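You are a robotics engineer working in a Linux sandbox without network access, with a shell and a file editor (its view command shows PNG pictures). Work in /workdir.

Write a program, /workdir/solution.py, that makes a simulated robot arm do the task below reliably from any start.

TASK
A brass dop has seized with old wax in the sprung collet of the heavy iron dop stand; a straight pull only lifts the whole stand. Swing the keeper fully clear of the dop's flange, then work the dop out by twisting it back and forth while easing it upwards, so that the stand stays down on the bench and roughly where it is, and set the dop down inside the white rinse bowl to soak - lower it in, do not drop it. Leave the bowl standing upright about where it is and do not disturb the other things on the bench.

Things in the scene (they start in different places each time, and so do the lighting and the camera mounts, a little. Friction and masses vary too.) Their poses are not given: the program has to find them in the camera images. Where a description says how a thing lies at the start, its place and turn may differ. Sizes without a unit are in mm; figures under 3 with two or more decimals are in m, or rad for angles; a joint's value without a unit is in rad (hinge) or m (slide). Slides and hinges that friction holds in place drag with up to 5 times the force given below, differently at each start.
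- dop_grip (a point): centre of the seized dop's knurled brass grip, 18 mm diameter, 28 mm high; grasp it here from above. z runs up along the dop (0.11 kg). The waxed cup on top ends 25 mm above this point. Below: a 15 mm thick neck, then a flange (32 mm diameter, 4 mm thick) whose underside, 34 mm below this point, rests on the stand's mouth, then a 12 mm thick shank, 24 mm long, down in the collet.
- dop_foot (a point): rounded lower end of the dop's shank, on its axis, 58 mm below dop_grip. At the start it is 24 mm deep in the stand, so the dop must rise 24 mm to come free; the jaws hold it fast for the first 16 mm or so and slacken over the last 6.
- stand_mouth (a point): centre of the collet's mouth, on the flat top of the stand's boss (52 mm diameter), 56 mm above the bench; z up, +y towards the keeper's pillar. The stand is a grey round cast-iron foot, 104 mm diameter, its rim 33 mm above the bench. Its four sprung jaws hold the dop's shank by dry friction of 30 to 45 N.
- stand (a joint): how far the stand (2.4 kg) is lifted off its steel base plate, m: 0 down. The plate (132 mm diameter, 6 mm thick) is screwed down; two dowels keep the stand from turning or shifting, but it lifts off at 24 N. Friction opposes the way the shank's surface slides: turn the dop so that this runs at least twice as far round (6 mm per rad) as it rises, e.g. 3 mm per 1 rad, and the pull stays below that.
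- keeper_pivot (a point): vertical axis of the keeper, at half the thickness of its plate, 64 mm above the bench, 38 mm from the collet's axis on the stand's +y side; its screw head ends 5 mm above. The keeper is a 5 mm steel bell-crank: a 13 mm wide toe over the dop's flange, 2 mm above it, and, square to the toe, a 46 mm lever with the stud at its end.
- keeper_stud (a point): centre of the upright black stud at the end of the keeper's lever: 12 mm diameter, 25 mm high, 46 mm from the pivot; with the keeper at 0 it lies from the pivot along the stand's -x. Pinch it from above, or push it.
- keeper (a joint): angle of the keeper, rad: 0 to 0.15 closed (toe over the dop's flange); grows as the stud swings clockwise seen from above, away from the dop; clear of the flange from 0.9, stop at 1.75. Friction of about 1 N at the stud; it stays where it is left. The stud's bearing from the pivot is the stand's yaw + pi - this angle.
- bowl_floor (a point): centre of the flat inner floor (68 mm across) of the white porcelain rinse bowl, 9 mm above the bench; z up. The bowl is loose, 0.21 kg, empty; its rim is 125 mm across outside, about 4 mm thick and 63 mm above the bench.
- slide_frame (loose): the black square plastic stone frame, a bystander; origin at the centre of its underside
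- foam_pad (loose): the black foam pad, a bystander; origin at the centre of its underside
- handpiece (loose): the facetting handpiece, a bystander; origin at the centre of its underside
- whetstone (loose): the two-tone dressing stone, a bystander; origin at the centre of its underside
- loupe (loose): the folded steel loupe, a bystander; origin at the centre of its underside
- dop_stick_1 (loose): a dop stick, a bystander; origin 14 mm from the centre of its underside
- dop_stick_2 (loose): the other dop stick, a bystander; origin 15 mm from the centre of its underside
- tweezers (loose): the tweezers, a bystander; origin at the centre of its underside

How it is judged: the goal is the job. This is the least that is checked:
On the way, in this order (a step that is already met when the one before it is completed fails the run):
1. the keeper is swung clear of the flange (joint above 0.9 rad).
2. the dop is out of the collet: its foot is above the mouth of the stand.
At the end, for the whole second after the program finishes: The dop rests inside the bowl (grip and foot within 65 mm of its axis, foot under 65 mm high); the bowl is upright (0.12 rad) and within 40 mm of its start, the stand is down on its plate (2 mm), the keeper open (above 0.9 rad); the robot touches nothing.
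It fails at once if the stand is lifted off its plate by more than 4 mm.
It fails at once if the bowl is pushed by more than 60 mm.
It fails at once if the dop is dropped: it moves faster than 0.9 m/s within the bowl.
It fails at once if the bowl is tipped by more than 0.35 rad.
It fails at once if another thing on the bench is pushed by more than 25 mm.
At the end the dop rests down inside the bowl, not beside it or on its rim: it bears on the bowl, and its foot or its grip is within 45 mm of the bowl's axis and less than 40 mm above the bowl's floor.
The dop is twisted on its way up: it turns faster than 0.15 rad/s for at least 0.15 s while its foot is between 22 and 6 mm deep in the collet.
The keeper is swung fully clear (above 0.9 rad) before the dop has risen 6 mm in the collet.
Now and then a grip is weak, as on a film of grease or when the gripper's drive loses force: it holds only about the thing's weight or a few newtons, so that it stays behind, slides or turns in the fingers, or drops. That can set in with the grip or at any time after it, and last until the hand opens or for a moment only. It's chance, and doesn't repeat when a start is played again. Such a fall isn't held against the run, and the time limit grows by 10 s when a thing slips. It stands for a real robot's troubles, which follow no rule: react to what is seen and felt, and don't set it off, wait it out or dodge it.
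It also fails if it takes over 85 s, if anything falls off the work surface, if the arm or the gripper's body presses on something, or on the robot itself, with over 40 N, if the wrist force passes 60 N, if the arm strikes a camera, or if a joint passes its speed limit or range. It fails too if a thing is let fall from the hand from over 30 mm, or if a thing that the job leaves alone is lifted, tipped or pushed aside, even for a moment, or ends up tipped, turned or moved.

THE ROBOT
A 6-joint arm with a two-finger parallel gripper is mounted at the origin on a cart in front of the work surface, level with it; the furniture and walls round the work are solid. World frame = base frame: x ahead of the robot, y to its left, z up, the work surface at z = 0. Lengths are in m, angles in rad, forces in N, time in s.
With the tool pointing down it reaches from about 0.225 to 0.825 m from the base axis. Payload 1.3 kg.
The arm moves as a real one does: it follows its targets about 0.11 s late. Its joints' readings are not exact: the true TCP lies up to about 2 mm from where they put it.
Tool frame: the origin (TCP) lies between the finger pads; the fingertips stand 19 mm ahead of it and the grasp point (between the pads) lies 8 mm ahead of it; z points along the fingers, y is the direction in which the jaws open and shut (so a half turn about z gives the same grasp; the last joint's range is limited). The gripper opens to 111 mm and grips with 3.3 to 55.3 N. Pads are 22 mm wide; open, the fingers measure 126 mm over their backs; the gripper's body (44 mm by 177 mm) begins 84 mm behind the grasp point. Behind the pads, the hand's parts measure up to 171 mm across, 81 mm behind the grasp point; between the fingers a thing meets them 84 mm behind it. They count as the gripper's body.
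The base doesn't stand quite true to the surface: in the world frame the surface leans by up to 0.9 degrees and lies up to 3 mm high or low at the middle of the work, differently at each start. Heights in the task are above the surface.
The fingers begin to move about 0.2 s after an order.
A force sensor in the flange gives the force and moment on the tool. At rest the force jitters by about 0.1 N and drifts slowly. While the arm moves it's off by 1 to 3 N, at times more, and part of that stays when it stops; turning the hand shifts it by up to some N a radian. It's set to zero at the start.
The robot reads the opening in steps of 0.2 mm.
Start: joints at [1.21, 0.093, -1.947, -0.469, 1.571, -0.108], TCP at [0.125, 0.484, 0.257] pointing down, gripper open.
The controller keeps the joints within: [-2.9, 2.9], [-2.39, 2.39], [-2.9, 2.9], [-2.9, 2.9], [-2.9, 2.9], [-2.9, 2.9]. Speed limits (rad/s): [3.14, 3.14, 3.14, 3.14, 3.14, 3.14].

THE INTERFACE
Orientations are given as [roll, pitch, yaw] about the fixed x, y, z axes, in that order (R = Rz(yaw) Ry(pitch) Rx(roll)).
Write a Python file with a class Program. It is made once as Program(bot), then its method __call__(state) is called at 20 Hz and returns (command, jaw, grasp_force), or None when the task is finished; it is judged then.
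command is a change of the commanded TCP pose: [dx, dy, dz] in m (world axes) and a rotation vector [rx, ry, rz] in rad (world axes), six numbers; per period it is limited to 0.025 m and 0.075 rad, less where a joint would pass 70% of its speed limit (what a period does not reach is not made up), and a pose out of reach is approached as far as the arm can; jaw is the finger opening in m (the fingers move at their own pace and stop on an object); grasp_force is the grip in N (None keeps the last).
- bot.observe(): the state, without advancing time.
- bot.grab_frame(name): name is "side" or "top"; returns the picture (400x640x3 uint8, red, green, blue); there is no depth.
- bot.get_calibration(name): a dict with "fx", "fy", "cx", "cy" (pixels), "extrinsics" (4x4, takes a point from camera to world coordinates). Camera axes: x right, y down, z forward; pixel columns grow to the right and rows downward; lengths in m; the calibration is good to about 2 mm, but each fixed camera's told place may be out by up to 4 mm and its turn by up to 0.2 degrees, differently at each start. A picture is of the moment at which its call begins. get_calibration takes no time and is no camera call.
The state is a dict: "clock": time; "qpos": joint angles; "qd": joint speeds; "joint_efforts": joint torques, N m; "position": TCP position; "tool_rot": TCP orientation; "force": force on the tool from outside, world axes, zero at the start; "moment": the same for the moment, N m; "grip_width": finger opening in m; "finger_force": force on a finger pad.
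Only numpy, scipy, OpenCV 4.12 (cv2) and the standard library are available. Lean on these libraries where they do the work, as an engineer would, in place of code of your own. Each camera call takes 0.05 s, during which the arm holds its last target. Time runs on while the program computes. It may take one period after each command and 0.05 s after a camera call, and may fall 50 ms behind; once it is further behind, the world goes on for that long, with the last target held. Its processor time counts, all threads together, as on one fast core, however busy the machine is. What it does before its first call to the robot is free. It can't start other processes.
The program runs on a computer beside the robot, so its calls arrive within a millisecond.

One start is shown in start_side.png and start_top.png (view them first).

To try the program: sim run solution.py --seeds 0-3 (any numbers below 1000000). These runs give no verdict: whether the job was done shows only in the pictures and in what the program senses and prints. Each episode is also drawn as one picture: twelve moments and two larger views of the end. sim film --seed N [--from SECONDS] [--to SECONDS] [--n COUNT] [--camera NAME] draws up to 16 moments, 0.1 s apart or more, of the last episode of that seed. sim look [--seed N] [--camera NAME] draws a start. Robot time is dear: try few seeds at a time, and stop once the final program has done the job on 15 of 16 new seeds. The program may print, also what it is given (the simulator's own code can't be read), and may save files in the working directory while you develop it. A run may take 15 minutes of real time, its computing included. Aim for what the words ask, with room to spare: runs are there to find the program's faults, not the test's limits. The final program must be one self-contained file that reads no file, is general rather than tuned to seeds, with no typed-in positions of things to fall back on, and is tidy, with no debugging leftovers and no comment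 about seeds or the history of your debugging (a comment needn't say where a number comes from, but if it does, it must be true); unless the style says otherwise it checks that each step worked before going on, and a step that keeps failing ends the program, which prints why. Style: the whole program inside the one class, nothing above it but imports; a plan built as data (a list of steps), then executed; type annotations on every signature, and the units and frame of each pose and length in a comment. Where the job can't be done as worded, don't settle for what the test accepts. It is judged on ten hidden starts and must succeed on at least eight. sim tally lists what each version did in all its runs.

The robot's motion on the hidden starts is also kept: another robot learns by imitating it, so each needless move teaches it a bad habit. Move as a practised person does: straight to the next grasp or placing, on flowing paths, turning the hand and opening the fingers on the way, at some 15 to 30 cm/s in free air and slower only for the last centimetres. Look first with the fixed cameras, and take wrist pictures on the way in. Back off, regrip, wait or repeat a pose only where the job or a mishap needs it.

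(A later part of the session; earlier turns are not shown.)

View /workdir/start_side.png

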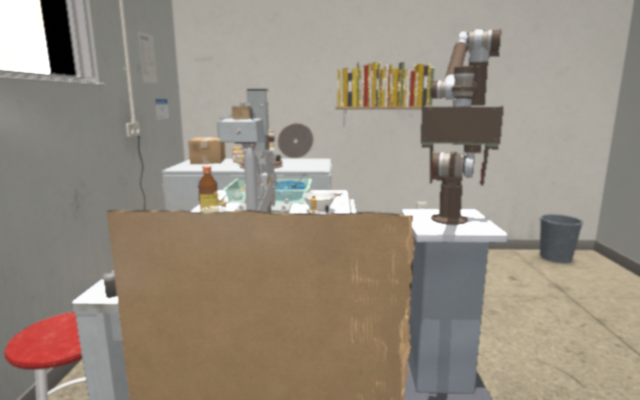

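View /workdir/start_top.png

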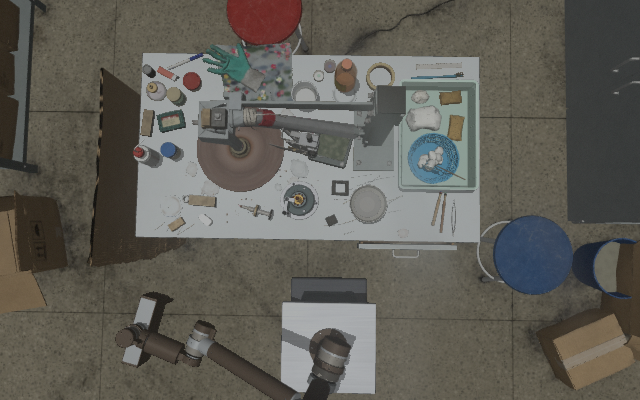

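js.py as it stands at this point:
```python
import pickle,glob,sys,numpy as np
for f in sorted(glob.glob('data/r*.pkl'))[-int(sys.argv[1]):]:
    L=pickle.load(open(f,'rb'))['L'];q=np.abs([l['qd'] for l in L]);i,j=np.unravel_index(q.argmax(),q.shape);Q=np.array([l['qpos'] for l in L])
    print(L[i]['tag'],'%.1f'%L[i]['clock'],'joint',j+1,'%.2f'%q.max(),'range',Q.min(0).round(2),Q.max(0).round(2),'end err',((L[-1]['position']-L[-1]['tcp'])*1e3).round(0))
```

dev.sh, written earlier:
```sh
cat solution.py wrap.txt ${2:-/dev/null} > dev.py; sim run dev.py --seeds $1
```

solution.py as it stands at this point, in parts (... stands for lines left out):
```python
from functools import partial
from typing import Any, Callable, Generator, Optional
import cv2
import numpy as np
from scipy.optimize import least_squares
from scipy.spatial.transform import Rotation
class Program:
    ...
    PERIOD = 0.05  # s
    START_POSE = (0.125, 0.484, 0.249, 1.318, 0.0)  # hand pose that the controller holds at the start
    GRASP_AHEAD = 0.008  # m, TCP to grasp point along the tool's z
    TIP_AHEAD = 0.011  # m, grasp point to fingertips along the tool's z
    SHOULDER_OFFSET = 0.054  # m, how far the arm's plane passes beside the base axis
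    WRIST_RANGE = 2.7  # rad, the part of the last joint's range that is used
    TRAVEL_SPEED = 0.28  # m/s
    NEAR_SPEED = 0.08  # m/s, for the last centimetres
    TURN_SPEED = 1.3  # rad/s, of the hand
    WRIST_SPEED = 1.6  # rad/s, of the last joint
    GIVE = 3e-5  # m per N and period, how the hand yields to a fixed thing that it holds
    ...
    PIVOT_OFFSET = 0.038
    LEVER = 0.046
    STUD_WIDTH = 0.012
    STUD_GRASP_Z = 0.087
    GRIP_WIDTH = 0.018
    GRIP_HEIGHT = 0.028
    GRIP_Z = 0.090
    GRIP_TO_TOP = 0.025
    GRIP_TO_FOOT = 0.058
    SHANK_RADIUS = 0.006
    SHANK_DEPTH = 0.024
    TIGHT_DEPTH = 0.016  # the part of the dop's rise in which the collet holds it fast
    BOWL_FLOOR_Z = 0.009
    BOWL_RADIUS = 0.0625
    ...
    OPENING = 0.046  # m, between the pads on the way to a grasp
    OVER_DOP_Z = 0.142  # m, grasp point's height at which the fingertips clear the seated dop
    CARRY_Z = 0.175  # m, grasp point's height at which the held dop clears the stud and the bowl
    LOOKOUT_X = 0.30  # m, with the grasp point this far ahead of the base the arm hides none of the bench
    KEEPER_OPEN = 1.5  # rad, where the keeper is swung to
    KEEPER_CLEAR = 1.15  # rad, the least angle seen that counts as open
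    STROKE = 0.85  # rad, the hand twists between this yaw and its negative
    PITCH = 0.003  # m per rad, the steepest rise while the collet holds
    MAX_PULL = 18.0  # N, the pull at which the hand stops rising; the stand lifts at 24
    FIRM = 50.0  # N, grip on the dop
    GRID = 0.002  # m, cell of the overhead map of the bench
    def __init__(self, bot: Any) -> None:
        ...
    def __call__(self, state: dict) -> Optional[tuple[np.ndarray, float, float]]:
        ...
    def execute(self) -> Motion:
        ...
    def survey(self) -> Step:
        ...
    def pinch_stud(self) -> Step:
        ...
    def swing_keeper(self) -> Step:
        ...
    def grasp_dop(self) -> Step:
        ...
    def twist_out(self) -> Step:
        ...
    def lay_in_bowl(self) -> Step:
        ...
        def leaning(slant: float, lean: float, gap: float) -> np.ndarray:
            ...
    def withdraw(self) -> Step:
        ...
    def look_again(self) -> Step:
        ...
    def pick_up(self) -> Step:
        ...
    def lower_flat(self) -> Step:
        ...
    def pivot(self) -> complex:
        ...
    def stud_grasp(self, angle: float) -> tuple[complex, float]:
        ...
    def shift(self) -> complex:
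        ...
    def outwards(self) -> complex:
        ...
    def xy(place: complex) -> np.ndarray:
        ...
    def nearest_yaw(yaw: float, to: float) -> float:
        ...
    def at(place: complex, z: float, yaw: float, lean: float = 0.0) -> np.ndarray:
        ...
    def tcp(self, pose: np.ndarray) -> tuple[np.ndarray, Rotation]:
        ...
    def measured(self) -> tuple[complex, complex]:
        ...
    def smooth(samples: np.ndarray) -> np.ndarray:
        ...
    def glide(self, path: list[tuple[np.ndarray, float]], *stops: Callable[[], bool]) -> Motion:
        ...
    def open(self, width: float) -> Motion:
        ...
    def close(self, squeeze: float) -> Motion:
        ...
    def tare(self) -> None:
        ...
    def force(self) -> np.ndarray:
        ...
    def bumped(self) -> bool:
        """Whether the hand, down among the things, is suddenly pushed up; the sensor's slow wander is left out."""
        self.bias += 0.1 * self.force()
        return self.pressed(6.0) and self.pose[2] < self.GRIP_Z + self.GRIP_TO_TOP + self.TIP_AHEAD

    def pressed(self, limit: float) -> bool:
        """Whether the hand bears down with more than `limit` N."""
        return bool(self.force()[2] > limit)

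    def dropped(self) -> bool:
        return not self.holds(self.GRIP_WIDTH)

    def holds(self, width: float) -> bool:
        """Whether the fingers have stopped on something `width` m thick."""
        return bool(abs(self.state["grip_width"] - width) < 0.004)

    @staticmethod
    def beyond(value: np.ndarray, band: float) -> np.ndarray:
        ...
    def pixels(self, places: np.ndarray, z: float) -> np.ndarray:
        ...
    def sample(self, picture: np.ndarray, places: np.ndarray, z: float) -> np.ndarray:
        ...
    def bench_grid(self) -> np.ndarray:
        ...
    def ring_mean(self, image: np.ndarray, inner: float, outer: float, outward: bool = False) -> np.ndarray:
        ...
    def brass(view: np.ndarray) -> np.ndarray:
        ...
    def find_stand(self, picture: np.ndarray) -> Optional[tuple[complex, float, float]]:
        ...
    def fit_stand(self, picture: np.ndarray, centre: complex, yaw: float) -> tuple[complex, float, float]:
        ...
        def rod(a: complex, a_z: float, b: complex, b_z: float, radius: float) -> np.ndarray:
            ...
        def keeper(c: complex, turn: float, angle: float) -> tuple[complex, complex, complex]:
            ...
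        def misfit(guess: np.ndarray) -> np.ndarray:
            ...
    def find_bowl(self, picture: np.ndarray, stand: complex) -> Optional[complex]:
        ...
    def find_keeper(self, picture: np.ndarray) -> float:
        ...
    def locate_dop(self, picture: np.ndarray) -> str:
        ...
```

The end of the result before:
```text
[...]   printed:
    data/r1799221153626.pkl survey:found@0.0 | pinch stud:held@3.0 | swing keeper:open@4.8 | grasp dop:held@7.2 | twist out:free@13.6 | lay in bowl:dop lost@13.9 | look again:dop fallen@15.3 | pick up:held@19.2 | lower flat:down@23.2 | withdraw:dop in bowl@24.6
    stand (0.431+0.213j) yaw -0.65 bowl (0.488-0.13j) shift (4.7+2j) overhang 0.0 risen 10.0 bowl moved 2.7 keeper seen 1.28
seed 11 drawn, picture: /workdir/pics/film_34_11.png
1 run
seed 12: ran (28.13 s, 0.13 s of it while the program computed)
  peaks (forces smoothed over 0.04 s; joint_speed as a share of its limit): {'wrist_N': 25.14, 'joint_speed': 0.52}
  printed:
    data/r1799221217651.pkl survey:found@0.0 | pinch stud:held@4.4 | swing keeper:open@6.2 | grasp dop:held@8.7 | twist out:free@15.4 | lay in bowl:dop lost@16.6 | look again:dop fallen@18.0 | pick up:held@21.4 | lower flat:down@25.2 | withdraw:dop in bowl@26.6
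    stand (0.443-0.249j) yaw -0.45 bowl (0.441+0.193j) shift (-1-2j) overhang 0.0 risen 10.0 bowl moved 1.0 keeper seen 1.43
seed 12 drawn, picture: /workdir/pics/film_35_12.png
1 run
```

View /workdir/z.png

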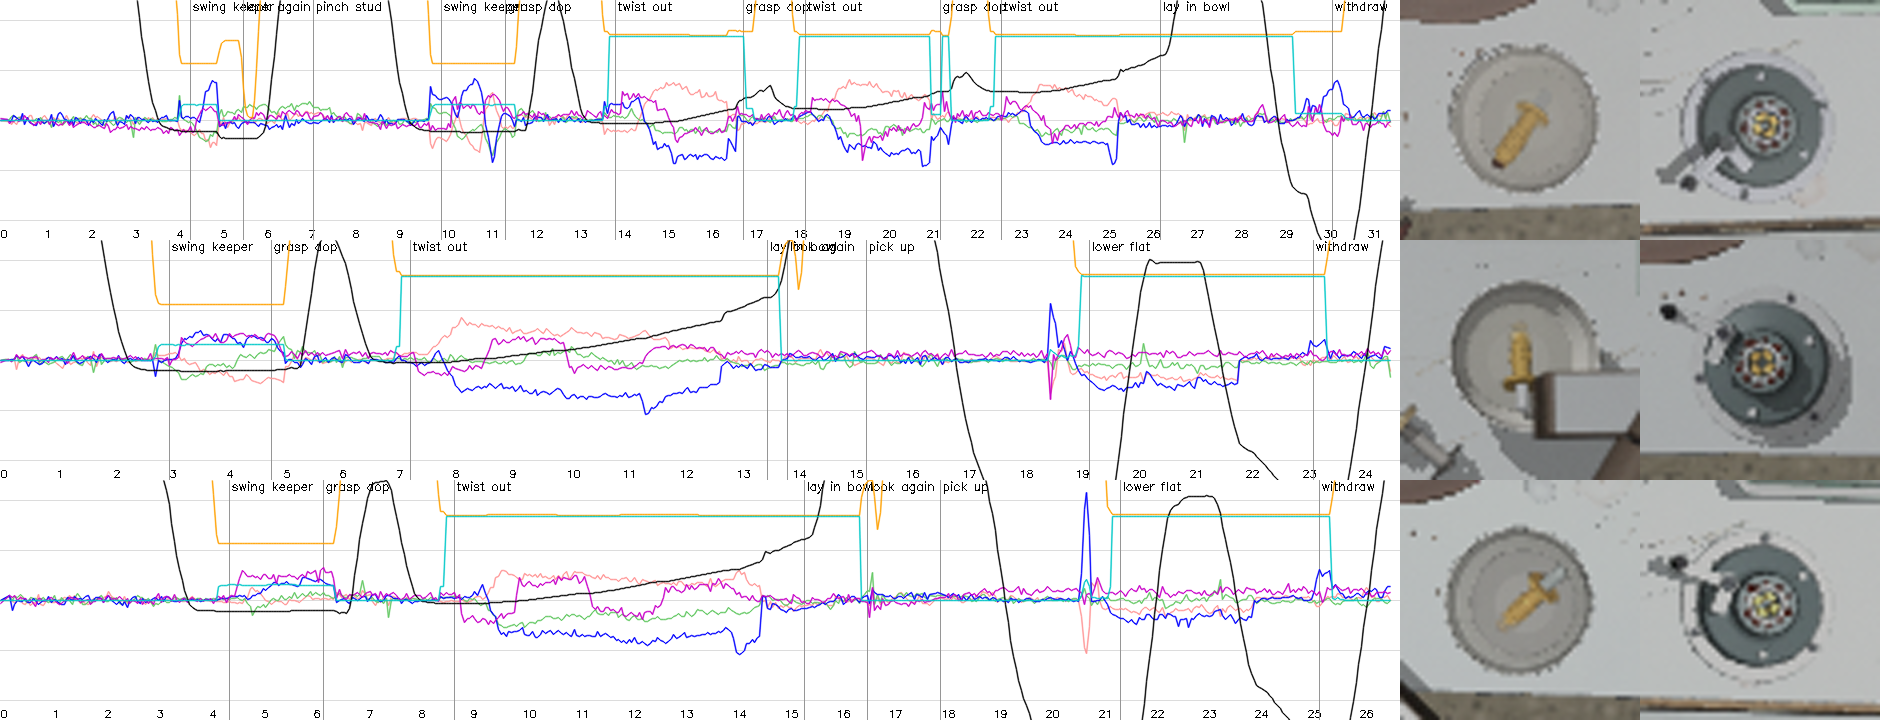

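```bash
cd /workdir; python3 - <<'E'
s=open('solution.py').read()
a='''        return self.pressed(6.0) and self.pose[2] < self.GRIP_Z + self.GRIP_TO_TOP + self.TIP_AHEAD
'''
assert a in s
s=s.replace(a,'''        low = self.pose[2] < self.GRIP_Z + self.GRIP_TO_TOP + self.TIP_AHEAD
        sinking = self.tcp(self.pose)[0][2] < self.state["position"][2]
        return bool(low and sinking) and self.pressed(6.0)
''').replace("Whether the hand, down among the things, is suddenly pushed up; the sensor's slow wander is left out.","Whether the hand, sinking among the things, is suddenly pushed up; the sensor's wander is left out.")
open('solution.py','w').write(s)
E
awk 'length>120' solution.py; sed -n 1,440p solution.py
```

```text
from functools import partial
from typing import Any, Callable, Generator, Optional

import cv2
import numpy as np
from scipy.optimize import least_squares
from scipy.spatial.transform import Rotation


class Program:
    """Swing the keeper open, twist the dop out of its stand and lay it in the rinse bowl.

    Units are m, rad, N and s, and everything is in the world frame unless a comment says otherwise.
    A place on the bench is a complex number x + iy.  A hand pose is [x, y, z, yaw, lean]: the grasp
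    point between the pads, the bearing of the tool's x axis, and the turn about the jaw axis that
    leans the hand over towards that bearing (0 points straight down).
    """

    Motion = Generator[np.ndarray, None, bool]  # yields a hand pose each period; returns whether it got through
    Step = Generator[np.ndarray, None, str]  # the same, but returns the step's outcome

    # The robot
    PERIOD = 0.05  # s
    START_POSE = (0.125, 0.484, 0.249, 1.318, 0.0)  # hand pose that the controller holds at the start
    GRASP_AHEAD = 0.008  # m, TCP to grasp point along the tool's z
    TIP_AHEAD = 0.011  # m, grasp point to fingertips along the tool's z
    SHOULDER_OFFSET = 0.054  # m, how far the arm's plane passes beside the base axis
    WRIST_RANGE = 2.7  # rad, the part of the last joint's range that is used
    TRAVEL_SPEED = 0.28  # m/s
    NEAR_SPEED = 0.08  # m/s, for the last centimetres
    TURN_SPEED = 1.3  # rad/s, of the hand
    WRIST_SPEED = 1.6  # rad/s, of the last joint
    GIVE = 3e-5  # m per N and period, how the hand yields to a fixed thing that it holds

    # The things, in m: names ending in Z are heights above the bench, the rest lie along the thing itself
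    PIVOT_OFFSET = 0.038
    LEVER = 0.046
    STUD_WIDTH = 0.012
    STUD_GRASP_Z = 0.087
    GRIP_WIDTH = 0.018
    GRIP_HEIGHT = 0.028
    GRIP_Z = 0.090
    GRIP_TO_TOP = 0.025
    GRIP_TO_FOOT = 0.058
    SHANK_RADIUS = 0.006
    SHANK_DEPTH = 0.024
    TIGHT_DEPTH = 0.016  # the part of the dop's rise in which the collet holds it fast
    BOWL_FLOOR_Z = 0.009
    BOWL_RADIUS = 0.0625

    # The work
    OPENING = 0.046  # m, between the pads on the way to a grasp
    OVER_DOP_Z = 0.142  # m, grasp point's height at which the fingertips clear the seated dop
    CARRY_Z = 0.175  # m, grasp point's height at which the held dop clears the stud and the bowl
    LOOKOUT_X = 0.30  # m, with the grasp point this far ahead of the base the arm hides none of the bench
    KEEPER_OPEN = 1.5  # rad, where the keeper is swung to
    KEEPER_CLEAR = 1.15  # rad, the least angle seen that counts as open
    STROKE = 0.85  # rad, the hand twists between this yaw and its negative
    PITCH = 0.003  # m per rad, the steepest rise while the collet holds
    MAX_PULL = 18.0  # N, the pull at which the hand stops rising; the stand lifts at 24
    FIRM = 50.0  # N, grip on the dop
    GRID = 0.002  # m, cell of the overhead map of the bench

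    def __init__(self, bot: Any) -> None:
        cv2.setNumThreads(1)
        self.bot = bot
        self.state: dict = {}
        self.pose = np.array(self.START_POSE)  # commanded hand pose
        self.jaw = self.OPENING  # m, commanded opening
        self.squeeze = 8.0  # N, commanded grip
        self.bias = np.zeros(3)  # N, force reading of the unloaded hand

        self.camera: dict = {}  # calibration of the top camera
        self.first_picture = np.empty(0)
        self.stand = self.bowl = self.fallen = 0j  # m, places as the camera sees them; `fallen` is a lying dop's grip
        self.stand_yaw = self.keeper = self.fallen_bearing = 0.0  # rad; the bearing is that of the dop's cup
        self.arc: list[tuple[float, float, float]] = []  # lever direction (x, y) and the shift felt along it, m
        self.sidestep = 0.0  # m, across the lever: where to try next after missing the stud
        self.risen = 0.0  # m, how far the dop has come up in the collet
        self.regripped = False
        self.overhang = 0.0  # m, how far above the middle of its grip the dop is held

        # Each step checks its own result and names an outcome, which picks the next step (None: finished).
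        # An outcome that is not listed is a mishap, and leads to a fresh look at the bench.
        self.plan: list[dict] = [
            {"name": "survey", "do": self.survey, "tries": 3,
             "next": {"found": "pinch stud", "stand or bowl not seen": "survey"}},
            {"name": "pinch stud", "do": self.pinch_stud, "tries": 4, "next": {"held": "swing keeper"}},
            {"name": "swing keeper", "do": self.swing_keeper, "tries": 4, "next": {"open": "grasp dop"}},
            {"name": "grasp dop", "do": self.grasp_dop, "tries": 6, "next": {"held": "twist out"}},
            {"name": "twist out", "do": self.twist_out, "tries": 5,
             "next": {"free": "lay in bowl", "grip slips": "grasp dop"}},
            {"name": "lay in bowl", "do": self.lay_in_bowl, "tries": 3, "next": {"down": "withdraw"}},
            {"name": "withdraw", "do": self.withdraw, "tries": 3, "next": {"dop in bowl": None}},
            {"name": "look again", "do": self.look_again, "tries": 7,
             "next": {"keeper shut": "pinch stud", "dop in stand": "grasp dop", "dop fallen": "pick up",
                      "dop in bowl": None}},
            {"name": "pick up", "do": self.pick_up, "tries": 4, "next": {"held": "lower flat"}},
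            {"name": "lower flat", "do": self.lower_flat, "tries": 3, "next": {"down": "withdraw"}},
        ]
        self.motion = self.execute()

    def __call__(self, state: dict) -> Optional[tuple[np.ndarray, float, float]]:
        self.state = state
        pose = next(self.motion, None)
        if pose is None:
            return None
        (old_tcp, old_turn), (new_tcp, new_turn) = self.tcp(self.pose), self.tcp(pose)
        self.pose = np.array(pose)
        return np.r_[new_tcp - old_tcp, (new_turn * old_turn.inv()).as_rotvec()], self.jaw, self.squeeze

    def execute(self) -> Motion:
        steps = {step["name"]: step for step in self.plan}
        step, outcome = self.plan[0], ""
        while step:
            if step["tries"] == 0:
                print(f"Giving up: '{step['name']}' has been tried too often (last outcome: {outcome}).")
                return False
            step["tries"] -= 1
            outcome = yield from step["do"]()
            print(f"{self.state['clock']:5.1f} s  {step['name']}: {outcome}")
            step = steps.get(step["next"].get(outcome, "look again"))
        return True

    # ---------------------------------------------------------------- the job

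    def survey(self) -> Step:
        """Find the stand, its keeper and the bowl in the top camera."""
        self.camera = self.bot.get_calibration("top")
        self.first_picture = self.bot.grab_frame("top")
        stand = self.find_stand(self.first_picture)
        bowl = self.find_bowl(self.first_picture, stand[0]) if stand else None
        if bowl is None:
            yield self.pose
            return "stand or bowl not seen"
        (self.stand, self.stand_yaw, self.keeper), self.bowl = stand, bowl
        return "found"

    def pinch_stud(self) -> Step:
        """Come down over the stud with the jaws along the lever, and close on it lightly."""
        stud, yaw = self.stud_grasp(self.keeper)
        self.jaw = self.OPENING
        path = [(self.at(stud, self.OVER_DOP_Z + 0.015, yaw), self.TRAVEL_SPEED),
                (self.at(stud, self.STUD_GRASP_Z + 0.02, yaw), 0.15),
                (self.at(stud, self.STUD_GRASP_Z, yaw), self.NEAR_SPEED)]
        if not (yield from self.glide(path, self.bumped)):
            return "finger met something"
        yield from self.close(9.0)
        if self.holds(self.STUD_WIDTH):
            return "held"
        self.sidestep = -self.sidestep if self.sidestep else 0.009
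        return "stud missed"

    def swing_keeper(self) -> Step:
        """Lead the stud round the pivot, yielding along the lever; its arc shows where the stand truly is."""
        start = self.pose.copy()
        give = np.r_[start[:2] - self.xy(self.stud_grasp(self.keeper)[0]), 0.0]  # m, from the planned arc
        periods = int((self.KEEPER_OPEN - self.keeper) / self.PERIOD) + 2  # at 1 rad/s
        for angle in self.smooth(np.linspace(self.keeper, self.KEEPER_OPEN, periods)):
            if self.state["grip_width"] < self.STUD_WIDTH - 0.003:
                return "stud slipped out"
            grasp, jaw_axis = self.measured()
            reach = self.xy(grasp - self.pivot())  # m
            along = self.xy(jaw_axis) * np.sign(reach @ self.xy(jaw_axis))
            if self.state["grip_width"] < self.STUD_WIDTH + 0.0005:  # both pads are on the stud
                self.arc.append((*along, reach @ along - self.LEVER))
            force = self.force()
            give += self.GIVE * np.r_[along * self.beyond(force[:2] @ along, 1.0), self.beyond(force[2], 2.0)]
            stud, yaw = self.stud_grasp(angle)
            yield self.at(stud, start[2], yaw) + np.r_[give, 0.0, 0.0]
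        return "open" if self.holds(self.STUD_WIDTH) else "stud not held to the end"

    def grasp_dop(self) -> Step:
        """Let go, hop over the waxed cup unless the fingers are round the dop already, and take its grip."""
        yield from self.open(self.OPENING)
        here, dop = complex(*self.pose[:2]), self.stand + self.shift()
        yaw = float(np.clip(self.pose[3], -self.STROKE, self.STROKE))
        top, grip = self.OVER_DOP_Z + self.risen, self.GRIP_Z + self.risen  # m, heights of the grasp point
        path = [(self.at(dop, grip, yaw), self.NEAR_SPEED)]
        if abs(here - dop) > 0.012:
            path[:0] = [(self.at(here, max(top - 0.025, self.pose[2]), self.pose[3]), 0.18),
                        (self.at(here + 0.3 * (dop - here), max(top, self.pose[2]), yaw), 0.18),
                        (self.at(dop, top, yaw), 0.18),
                        (self.at(dop, grip + 0.02, yaw), 0.12)]
        if not (yield from self.glide(path, self.bumped)):
            return "finger met something"
        yield from self.close(self.FIRM)
        return "held" if self.holds(self.GRIP_WIDTH) else "dop missed"

    def twist_out(self) -> Step:
        """Twist to and fro, rising only while turning and only as fast as the pull allows."""
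        pose = self.pose.copy()
        seat = self.state["position"][2] - self.risen  # m, TCP height with the dop right down
        first = rise = self.risen  # m, the hand's rise above the seat
        way, rate = -np.copysign(1.0, pose[3]), 0.0  # rate in rad/s
        pull, slid, weak = 0.0, 0.0, 0  # N smoothed; m risen with the dop left behind; periods of weak grip
        for _ in range(int(15.0 / self.PERIOD)):
            force = self.force()
            pull += 0.5 * (-force[2] - pull)
            climb = self.state["position"][2] - seat - rise
            rise += climb
            tight = self.risen < self.TIGHT_DEPTH - 0.003  # higher up, a dop that is let go may topple
            if pull > 3.5:
                self.risen = rise - slid
            elif tight and not self.regripped:  # after a regrip the dop's height is too unsure to tell
                slid += climb
            weak = weak + 1 if tight and self.state["finger_force"] < 0.4 * self.FIRM else 0
            if self.dropped():  # the fingertips have slid off the top of the grip
                self.risen = rise - self.GRIP_HEIGHT / 2 - self.TIP_AHEAD
            if self.dropped() or slid > 0.004 or weak > 4:
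                self.risen, self.regripped = float(np.clip(self.risen, 0.0, self.TIGHT_DEPTH)), True
                return "grip slips"
            free = rise > max(self.SHANK_DEPTH, self.risen + slid + 0.006)
            if free and abs(rate) < 0.1:
                self.overhang = float(np.clip(self.risen + slid - self.TIGHT_DEPTH - 0.002, 0.0, 0.015))
                return "free"

            left = self.STROKE - way * pose[3]  # rad to the end of this stroke
            if left < 0.01:
                way, left = -way, 2 * self.STROKE
            wanted = 0.0 if free else way * min(1.4, np.sqrt(12.0 * left))
            rate += np.clip(wanted - rate, -8.0 * self.PERIOD, 8.0 * self.PERIOD)
            # The hand rises faster while it takes up the arm's slack, and once the collet has let go.
            easy = pull < 3.5 and not first + 0.0005 < rise < self.TIGHT_DEPTH
            pitch = np.clip(0.0008 * (self.MAX_PULL - pull), -self.PITCH, 0.007 if easy else self.PITCH)  # m/rad
            pose[:2] += self.GIVE * self.beyond(force[:2], 3.0)
            pose[2] += 0.0 if weak else pitch * abs(rate) * self.PERIOD
            pose[3] += rate * self.PERIOD
            yield pose
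        return "dop stuck"

    def lay_in_bowl(self) -> Step:
        """Carry the dop over, put its foot on the bowl's floor and let it swivel down in a light grip."""
        here, bowl, out = complex(*self.pose[:2]), self.bowl + self.shift(), self.outwards()
        yaw = self.nearest_yaw(np.angle(out), 0.0)
        side = np.sign((out / np.exp(1j * yaw)).real)
        length = self.GRIP_TO_FOOT - self.SHANK_RADIUS + self.overhang  # m, grasp point to the centre of the foot

        def leaning(slant: float, lean: float, gap: float) -> np.ndarray:
            """Hand pose with the dop `slant` rad off upright, its foot `gap` m over the floor's far side."""
            z = self.BOWL_FLOOR_Z + self.SHANK_RADIUS + gap + length * np.cos(slant)
            return self.at(bowl + (length * np.sin(slant) - 0.026) * out, z, yaw, lean * side)

        path = [(self.at(here, self.CARRY_Z - 0.015, self.pose[3]), 0.14),
                (self.at(here + 0.2 * (bowl - here), self.CARRY_Z, self.pose[3]), 0.2),
                (leaning(0.7, 0.7, 0.085), self.TRAVEL_SPEED),
                (leaning(0.7, 0.7, 0.03), 0.15),
                (leaning(0.7, 0.7, 0.008), self.NEAR_SPEED)]
        yield from self.glide(path, self.dropped, self.bumped)
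        if self.dropped():
            return "dop lost"
        self.squeeze = 4.0
        self.tare()
        path = [(leaning(0.78, 0.62, 0.0), 0.04), (leaning(1.08, 0.15, 0.0), 0.03)]
        yield from self.glide(path, partial(self.pressed, 6.0))
        return "down"

    def withdraw(self) -> Step:
        """Let go, lift the hand out and away, and see that the dop lies in the bowl."""
        yield from self.open(0.028)
        here, (z, yaw, lean), out = complex(*self.pose[:2]), self.pose[2:], self.outwards()
        path = [(self.at(here + 0.06 * abs(np.tan(lean)) * out, z + 0.06, yaw, lean), 0.15),
                (self.at(here + 0.10 * out, 0.16, yaw, lean), self.TRAVEL_SPEED)]
        yield from self.glide(path)
        return self.locate_dop(self.bot.grab_frame("top"))

    # ---------------------------------------------------------------- after a mishap

    def look_again(self) -> Step:
        """Take the hand out of the camera's way and see how things stand."""
        here, (z, yaw, lean) = complex(*self.pose[:2]), self.pose[2:]
        yield from self.open(0.03)
        clear = self.OVER_DOP_Z + self.TIGHT_DEPTH  # m, height at which the fingertips clear a half-drawn dop
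        path = [(self.at(here, max(z, clear - 0.015), yaw, lean), 0.2),
                (self.at(complex(self.LOOKOUT_X, here.imag), clear + 0.03, 0.0), self.TRAVEL_SPEED)]
        yield from self.glide(path)
        picture = self.bot.grab_frame("top")
        self.bowl = self.find_bowl(picture, self.stand) or self.bowl
        self.keeper = self.find_keeper(picture)
        self.regripped |= self.risen > 0
        self.risen = min(self.risen, 0.010)  # m, a height at which the grip is met however far the dop has come
        outcome = self.locate_dop(picture)
        if outcome == "dop in stand" and self.keeper < self.KEEPER_CLEAR:
            return "keeper shut"
        for _ in range(10):  # a fallen dop may still be rolling
            if outcome != "dop fallen":
                break
            before = self.fallen
            yield from [self.pose] * 3
            outcome = self.locate_dop(self.bot.grab_frame("top"))
            if abs(self.fallen - before) < 0.002:
                break
        return outcome

    def pick_up(self) -> Step:
        """Take the lying dop by its grip, feeling for the surface that it lies on."""
        dop, yaw = self.fallen + self.shift(), self.nearest_yaw(self.fallen_bearing, 0.0)
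        low = 0.075 if abs(self.fallen - self.stand) < 0.07 else 0.03  # m, where the hand starts to feel its way
        self.jaw = 0.036
        path = [(self.at(dop, self.OVER_DOP_Z, yaw), self.TRAVEL_SPEED), (self.at(dop, low + 0.03, yaw), 0.15),
                (self.at(dop, low, yaw), 0.06), (self.at(dop, self.TIP_AHEAD - 0.012, yaw), 0.025)]
        yield from self.glide(path, self.bumped)
        yield self.pose + [0.0, 0.0, 0.002, 0.0, 0.0]
        yield from self.close(self.FIRM)
        return "held" if self.holds(self.GRIP_WIDTH) else "dop missed"

    def lower_flat(self) -> Step:
        """Carry the dop over as it lay, and lower it across the middle of the bowl until it bears."""
        here, yaw = complex(*self.pose[:2]), self.pose[3]
        off_centre = (self.GRIP_TO_FOOT - self.GRIP_TO_TOP) / 2  # m, from the dop's middle to its grip
        to = self.bowl + self.shift() + off_centre * np.exp(1j * self.fallen_bearing)
        path = [(self.at(here, 0.13, yaw), 0.18), (self.at(to, 0.13, yaw), self.TRAVEL_SPEED),
                (self.at(to, self.BOWL_FLOOR_Z + 0.045, yaw), 0.12)]
        if not (yield from self.glide(path, self.dropped)):
            return "dop lost"
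        self.tare()
        yield from self.glide([(self.at(to, self.BOWL_FLOOR_Z + 0.008, yaw), 0.025)], partial(self.pressed, 3.5))
        return "down"

    # ---------------------------------------------------------------- geometry

    def pivot(self) -> complex:
        """Place of the keeper's pivot as the camera sees it."""
        return self.stand + 1j * self.PIVOT_OFFSET * np.exp(1j * self.stand_yaw)

    def stud_grasp(self, angle: float) -> tuple[complex, float]:
        """The stud's place at this keeper angle, and the hand's yaw with the jaws along the lever."""
        stud = self.pivot() - complex(self.LEVER, self.sidestep) * np.exp(1j * (self.stand_yaw - angle))
        yaw = self.nearest_yaw(self.stand_yaw + np.pi / 2, 1.0) - angle
        arm = np.angle(stud) - np.arcsin(self.SHOULDER_OFFSET / abs(stud))
        return stud, float(np.clip(yaw, arm - self.WRIST_RANGE, arm + self.WRIST_RANGE))

    def shift(self) -> complex:
        """From where the camera puts a thing to where the hand finds it (m), as felt along the stud's arc."""
        arc = np.reshape(self.arc, (-1, 3))
        return complex(*np.linalg.lstsq(arc[:, :2], arc[:, 2], rcond=0.05)[0])

    def outwards(self) -> complex:
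        """Direction from the bowl with room for the hand: away from the stand, and a little towards the robot."""
        return np.exp(1j * (np.angle(self.bowl) + np.copysign(2.0, (self.bowl - self.stand).imag)))

    @staticmethod
    def xy(place: complex) -> np.ndarray:
        return np.array([place.real, place.imag])

    @staticmethod
    def nearest_yaw(yaw: float, to: float) -> float:
        """The yaw that gives the same grasp and lies within a quarter turn of `to`."""
        return to + (yaw - to + np.pi / 2) % np.pi - np.pi / 2

    @staticmethod
    def at(place: complex, z: float, yaw: float, lean: float = 0.0) -> np.ndarray:
        """The hand pose with the grasp point over a place, at height z (m)."""
        return np.array([place.real, place.imag, z, yaw, lean])

    def tcp(self, pose: np.ndarray) -> tuple[np.ndarray, Rotation]:
        """The TCP's position (m) and orientation in the world frame at a hand pose."""
        turn = Rotation.from_euler("xyz", [np.pi, pose[4], pose[3]])
        return pose[:3] - turn.apply([0.0, 0.0, self.GRASP_AHEAD]), turn

    def measured(self) -> tuple[complex, complex]:
        """Place of the grasp point and direction of the jaw axis, as the joints read them."""
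        turn = Rotation.from_euler("xyz", self.state["tool_rot"]).as_matrix()
        return complex(*(self.state["position"] + self.GRASP_AHEAD * turn[:, 2])[:2]), complex(*turn[:2, 1])

    # ---------------------------------------------------------------- moving and feeling

    @staticmethod
    def smooth(samples: np.ndarray) -> np.ndarray:
        """Round the corners of a path sampled once a period, and ease its start and stop."""
        window = np.hanning(9)[1:-1]
        padded = np.pad(samples, (len(window) - 2, len(window) - 1), "edge")
        return np.convolve(padded, window / window.sum(), "valid")

    def glide(self, path: list[tuple[np.ndarray, float]], *stops: Callable[[], bool]) -> Motion:
        """Flow through (hand pose, speed in m/s) waypoints; False if one of `stops` cut the move short."""
        poses = np.array([self.pose] + [pose for pose, _ in path])
        legs = np.diff(poses, axis=0)
        wrist = np.diff(poses[:, 3] - np.arctan2(poses[:, 1], poses[:, 0]))  # rad, the hand's turn on the arm
        spans = np.max([np.linalg.norm(legs[:, :3], axis=1) / [speed for _, speed in path],
                        np.linalg.norm(legs[:, 3:], axis=1) / self.TURN_SPEED,
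                        abs(wrist) / self.WRIST_SPEED], axis=0)  # s
        times = np.r_[0.0, np.cumsum(spans + 1e-6)]
        clock = np.linspace(0.0, times[-1], int(times[-1] / self.PERIOD) + 2)
        for pose in np.stack([self.smooth(np.interp(clock, times, axis)) for axis in poses.T], axis=1):
            if any(stop() for stop in stops):
                # The arm is behind its target: take back the part of the descent that it has not yet made.
                turn = self.tcp(self.pose)[1]
                reached = (self.state["position"] + turn.apply([0.0, 0.0, self.GRASP_AHEAD]))[2]  # m
                yield self.pose + [0.0, 0.0, np.clip(reached - self.pose[2], 0.0, 0.02), 0.0, 0.0]
                return False
            yield pose
        return True

    def open(self, width: float) -> Motion:
        """Open the fingers and wait until they are off what they held."""
        self.jaw = width
        enough = min(self.state["grip_width"] + 0.002, width - 0.002)
        for _ in range(20):
            if self.state["grip_width"] >= enough:
                break
            yield self.pose
        return True

    def close(self, squeeze: float) -> Motion:
        """Close lightly on a fixed thing, let it centre the hand, then take hold with `squeeze` N."""
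        self.jaw, self.squeeze = 0.0, 8.0
        yield from [self.pose] * 4  # the fingers start late, and the arm settles meanwhile
        self.tare()
        pose, width, stalled = self.pose.copy(), self.state["grip_width"], 0
        open_width = width
        for _ in range(25):
            narrowing, width = width - self.state["grip_width"], self.state["grip_width"]  # m
            stalled += narrowing < 0.002 and width < open_width - 0.003
            if stalled:
                self.squeeze = squeeze
            if stalled > 4:
                break
            pose[:2] += self.GIVE * self.beyond(self.force()[:2], 1.5)
            yield pose
        return True

    def tare(self) -> None:
        self.bias = np.array(self.state["force"])

    def force(self) -> np.ndarray:
        """Force on the hand since the last tare, N, world axes."""
        return self.state["force"] - self.bias

    def bumped(self) -> bool:
        """Whether the hand, sinking among the things, is suddenly pushed up; the sensor's wander is left out."""
        self.bias += 0.1 * self.force()
        low = self.pose[2] < self.GRIP_Z + self.GRIP_TO_TOP + self.TIP_AHEAD
        sinking = self.tcp(self.pose)[0][2] < self.state["position"][2]
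        return bool(low and sinking) and self.pressed(6.0)

    def pressed(self, limit: float) -> bool:
        """Whether the hand bears down with more than `limit` N."""
        return bool(self.force()[2] > limit)
```

```bash
cd /workdir; python3 - <<'E'
s=open('solution.py').read()
def R(a,b):
    global s
    assert s.count(a)==1,(s.count(a),a)
    s=s.replace(a,b)
R('''        pull, slid, weak = 0.0, 0.0, 0  # N smoothed; m risen with the dop left behind; periods of weak grip
''','''        pull = usual = 0.0  # N, the upward pull now, and its mean while the collet holds
        slid, weak = 0.0, 0  # m risen with the dop left behind; periods of weak grip
''')
R('''            climb = self.state["position"][2] - seat - rise
''','''            climb = self.state["position"][2] - seat - rise  # m
''')
R('''            if pull > 3.5:
                self.risen = rise - slid
''','''            usual += 0.05 * (pull - usual) if tight else 0.0
            if pull > (self.FELT if tight else max(self.FELT, 0.6 * usual)):
                self.risen = rise - slid
''')
R('''            if self.dropped():  # the fingertips have slid off the top of the grip
''','''            slid_off = not self.holds(self.GRIP_WIDTH)  # the fingertips have passed the top of the grip
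            if slid_off:
''')
R("            if self.dropped() or slid > 0.004","            if slid_off or slid > 0.004")
R("            free = rise > max(self.SHANK_DEPTH, self.risen + slid + 0.006)\n","            free = rise > np.clip(self.risen + slid + 0.006, self.SHANK_DEPTH, self.SHANK_DEPTH + self.GRIP_TO_TOP)\n")
R("easy = pull < 3.5 and","easy = pull < self.FELT and")
R("    FIRM = 50.0","    FELT = 3.5  # N, the least pull that shows the collet's drag\n    FIRM = 50.0")
R('''    def dropped(self) -> bool:
        return not self.holds(self.GRIP_WIDTH)
''','''    def dropped(self) -> bool:
        """Whether the fingers have shut further than any part of the dop would let them."""
        return bool(self.state["grip_width"] < self.SHANK_RADIUS)
''')
R('''        # Each step checks''','''        # Each step checks''')
R('''    leans the hand over towards that bearing (0 points straight down).
''','''    leans the hand over towards that bearing (0 points straight down).  A path is a list of
    (hand pose, speed in m/s) waypoints.
''')
open('solution.py','w').write(s)
E
awk 'length>120' solution.py; sh dev.sh 100-103; python3 plot.py 4; python3 js.py 4
```

View /workdir/z.png

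```text
seed 100: ran (20.58 s, 0.63 s of it while the program computed)
  peaks (forces smoothed over 0.04 s; joint_speed as a share of its limit): {'wrist_N': 10.72, 'joint_speed': 0.65}
  printed:
    data/r1799221335058.pkl survey:found@0.0 | pinch stud:held@3.7 | swing keeper:open@5.5 | grasp dop:held@7.9 | twist out:free@14.1 | lay in bowl:down@17.6 | withdraw:dop in bowl@18.9
    stand (0.474+0.149j) yaw -0.64 bowl (0.458-0.158j) shift (0.7+7j) overhang 0.0 risen 16.1 bowl moved 5.1 keeper seen 1.45
seed 101: ran (20.97 s, 0.12 s of it while the program computed)
  peaks (forces smoothed over 0.04 s; joint_speed as a share of its limit): {'wrist_N': 14.78, 'joint_speed': 0.46}
  printed:
    data/r1799221335361.pkl survey:found@0.0 | pinch stud:held@4.2 | swing keeper:open@6.0 | grasp dop:held@8.4 | twist out:free@14.6 | lay in bowl:down@18.1 | withdraw:dop in bowl@19.5
    stand (0.485-0.151j) yaw -0.05 bowl (0.469+0.147j) shift (-2.8+0.7j) overhang 0.0 risen 16.4 bowl moved 1.1 keeper seen 1.45
seed 102: ran (20.71 s, 0.36 s of it while the program computed)
  peaks (forces smoothed over 0.04 s; joint_speed as a share of its limit): {'wrist_N': 12.47, 'joint_speed': 0.47}
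  printed:
    data/r1799221335263.pkl survey:found@0.0 | pinch stud:held@3.2 | swing keeper:open@4.9 | grasp dop:held@7.4 | twist out:free@14.0 | lay in bowl:down@17.8 | withdraw:dop in bowl@19.1
    stand (0.444+0.232j) yaw -0.28 bowl (0.525-0.134j) shift (-5.8-3j) overhang 0.0 risen 16.6 bowl moved 0.6 keeper seen 1.48
seed 103: ran (20.37 s, 0.42 s of it while the program computed)
  peaks (forces smoothed over 0.04 s; joint_speed as a share of its limit): {'wrist_N': 10.72, 'joint_speed': 0.53}
  printed:
    data/r1799221335451.pkl survey:found@0.0 | pinch stud:held@3.4 | swing keeper:open@5.2 | grasp dop:held@7.7 | twist out:free@13.9 | lay in bowl:down@17.5 | withdraw:dop in bowl@18.9
    stand (0.442+0.216j) yaw -0.36 bowl (0.495-0.112j) shift (-2.7-8.1j) overhang 0.0 risen 16.6 bowl moved 5.4 keeper seen 1.35
seed 100 drawn, picture: /workdir/pics/film_39_100.png
seed 101 drawn, picture: /workdir/pics/film_39_101.png
seed 102 drawn, picture: /workdir/pics/film_39_102.png
seed 103 drawn, picture: /workdir/pics/film_39_103.png
4 run
lay in bowl 15.7 joint 6 2.03 range [-0.75  0.04 -2.45 -1.42  1.55 -1.55] [ 1.21  0.56 -1.95 -0.46  2.26  1.05] end err [ 2.  1. -5.]
twist out 13.4 joint 6 1.46 range [-0.65  0.08 -2.3  -1.31  1.55 -1.52] [ 1.21  0.61 -1.95 -0.46  2.26  1.21] end err [ 4.  4. -4.]
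twist out 14.0 joint 6 1.45 range [-0.41 -0.26 -2.44 -1.66  0.9  -1.89] [ 1.21  0.66 -1.95 -0.46  1.58  1.31] end err [ 4. -3. -4.]
lay in bowl 15.5 joint 6 1.62 range [-0.65  0.06 -2.4  -1.35  1.54 -1.56] [ 1.21  0.58 -1.95 -0.46  2.26  1.17] end err [ 2.  1. -5.]
```

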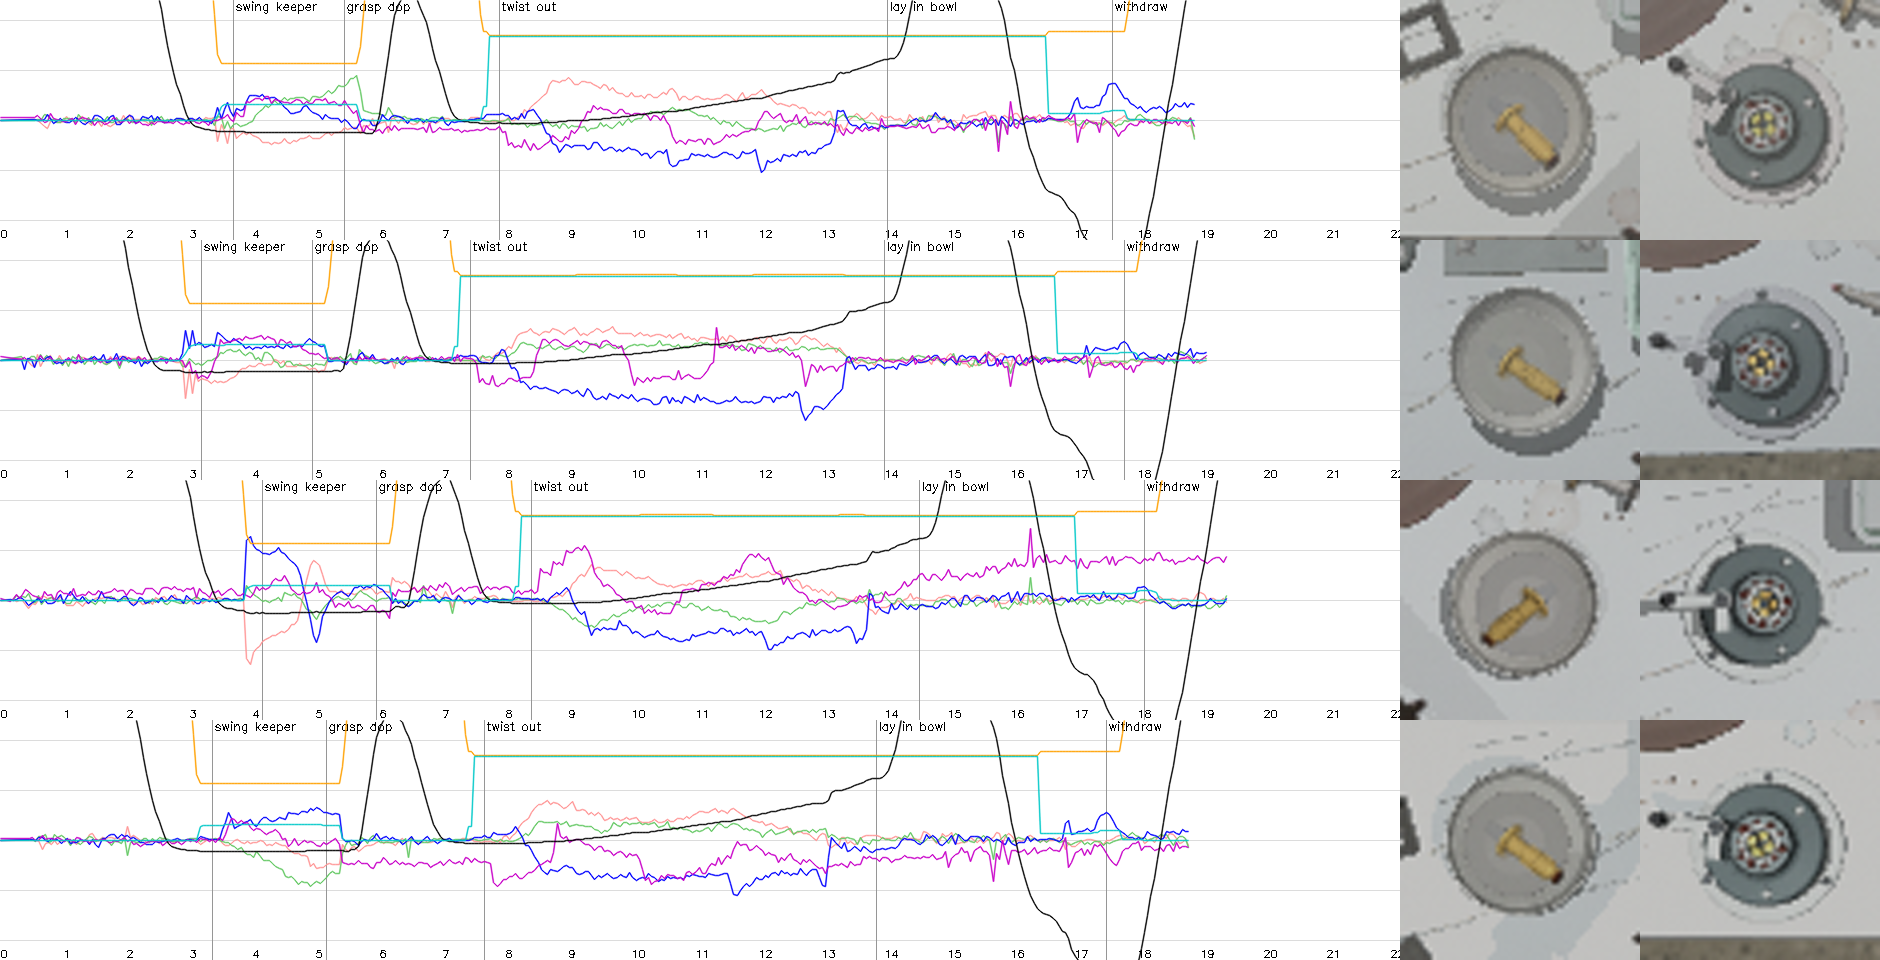

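```bash
cd /workdir; sed -i 's/WRIST_SPEED = 1.6  # rad\/s, of the last joint/WRIST_SPEED = 1.35  # rad\/s, of the hand relative to the arm/' solution.py
cat > f_e.txt <<'E'
    def find_stand(s,p):
        c,y,k=_Base.find_stand(s,p); return c+OFF,y,k
    def find_bowl(s,p,st):
        b=_Base.find_bowl(s,p,st); return b and b+OFF
E
(cat f_e.txt; echo "OFF=0.0045j") > f1.txt; (cat f_e.txt; echo "OFF=-0.005j") > f2.txt
sh dev.sh 103 f1.txt; sh dev.sh 100 f2.txt; python3 plot.py 2
```

View /workdir/z.png

```text
seed 103: ran (24.18 s, 0.08 s of it while the program computed)
  peaks (forces smoothed over 0.04 s; joint_speed as a share of its limit): {'wrist_N': 12.69, 'joint_speed': 0.55}
  printed:
    data/r1799221439228.pkl survey:found@0.0 | pinch stud:held@3.1 | swing keeper:stud slipped out@3.8 | look again:keeper shut@5.2 | pinch stud:held@7.6 | swing keeper:open@9.1 | grasp dop:held@11.6 | twist out:free@17.7 | lay in bowl:down@21.4 | withdraw:dop in bowl@22.7
    stand (0.442+0.221j) yaw -0.36 bowl (0.495-0.108j) shift (-2.6-12.3j) overhang 0.0 risen 16.3 bowl moved 5.6 keeper seen 1.38
seed 103 drawn, picture: /workdir/pics/film_40_103.png
1 run
seed 100: ran (20.22 s, 0.12 s of it while the program computed)
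  peaks (forces smoothed over 0.04 s; joint_speed as a share of its limit): {'wrist_N': 11.51, 'joint_speed': 0.56}
  printed:
    data/r1799221519188.pkl survey:found@0.0 | pinch stud:held@3.3 | swing keeper:open@5.0 | grasp dop:held@7.5 | twist out:free@13.7 | lay in bowl:down@17.4 | withdraw:dop in bowl@18.7
    stand (0.474+0.144j) yaw -0.64 bowl (0.458-0.163j) shift (0.7+11.8j) overhang 0.0 risen 16.3 bowl moved 5.2 keeper seen 1.45
seed 100 drawn, picture: /workdir/pics/film_41_100.png
1 run
```

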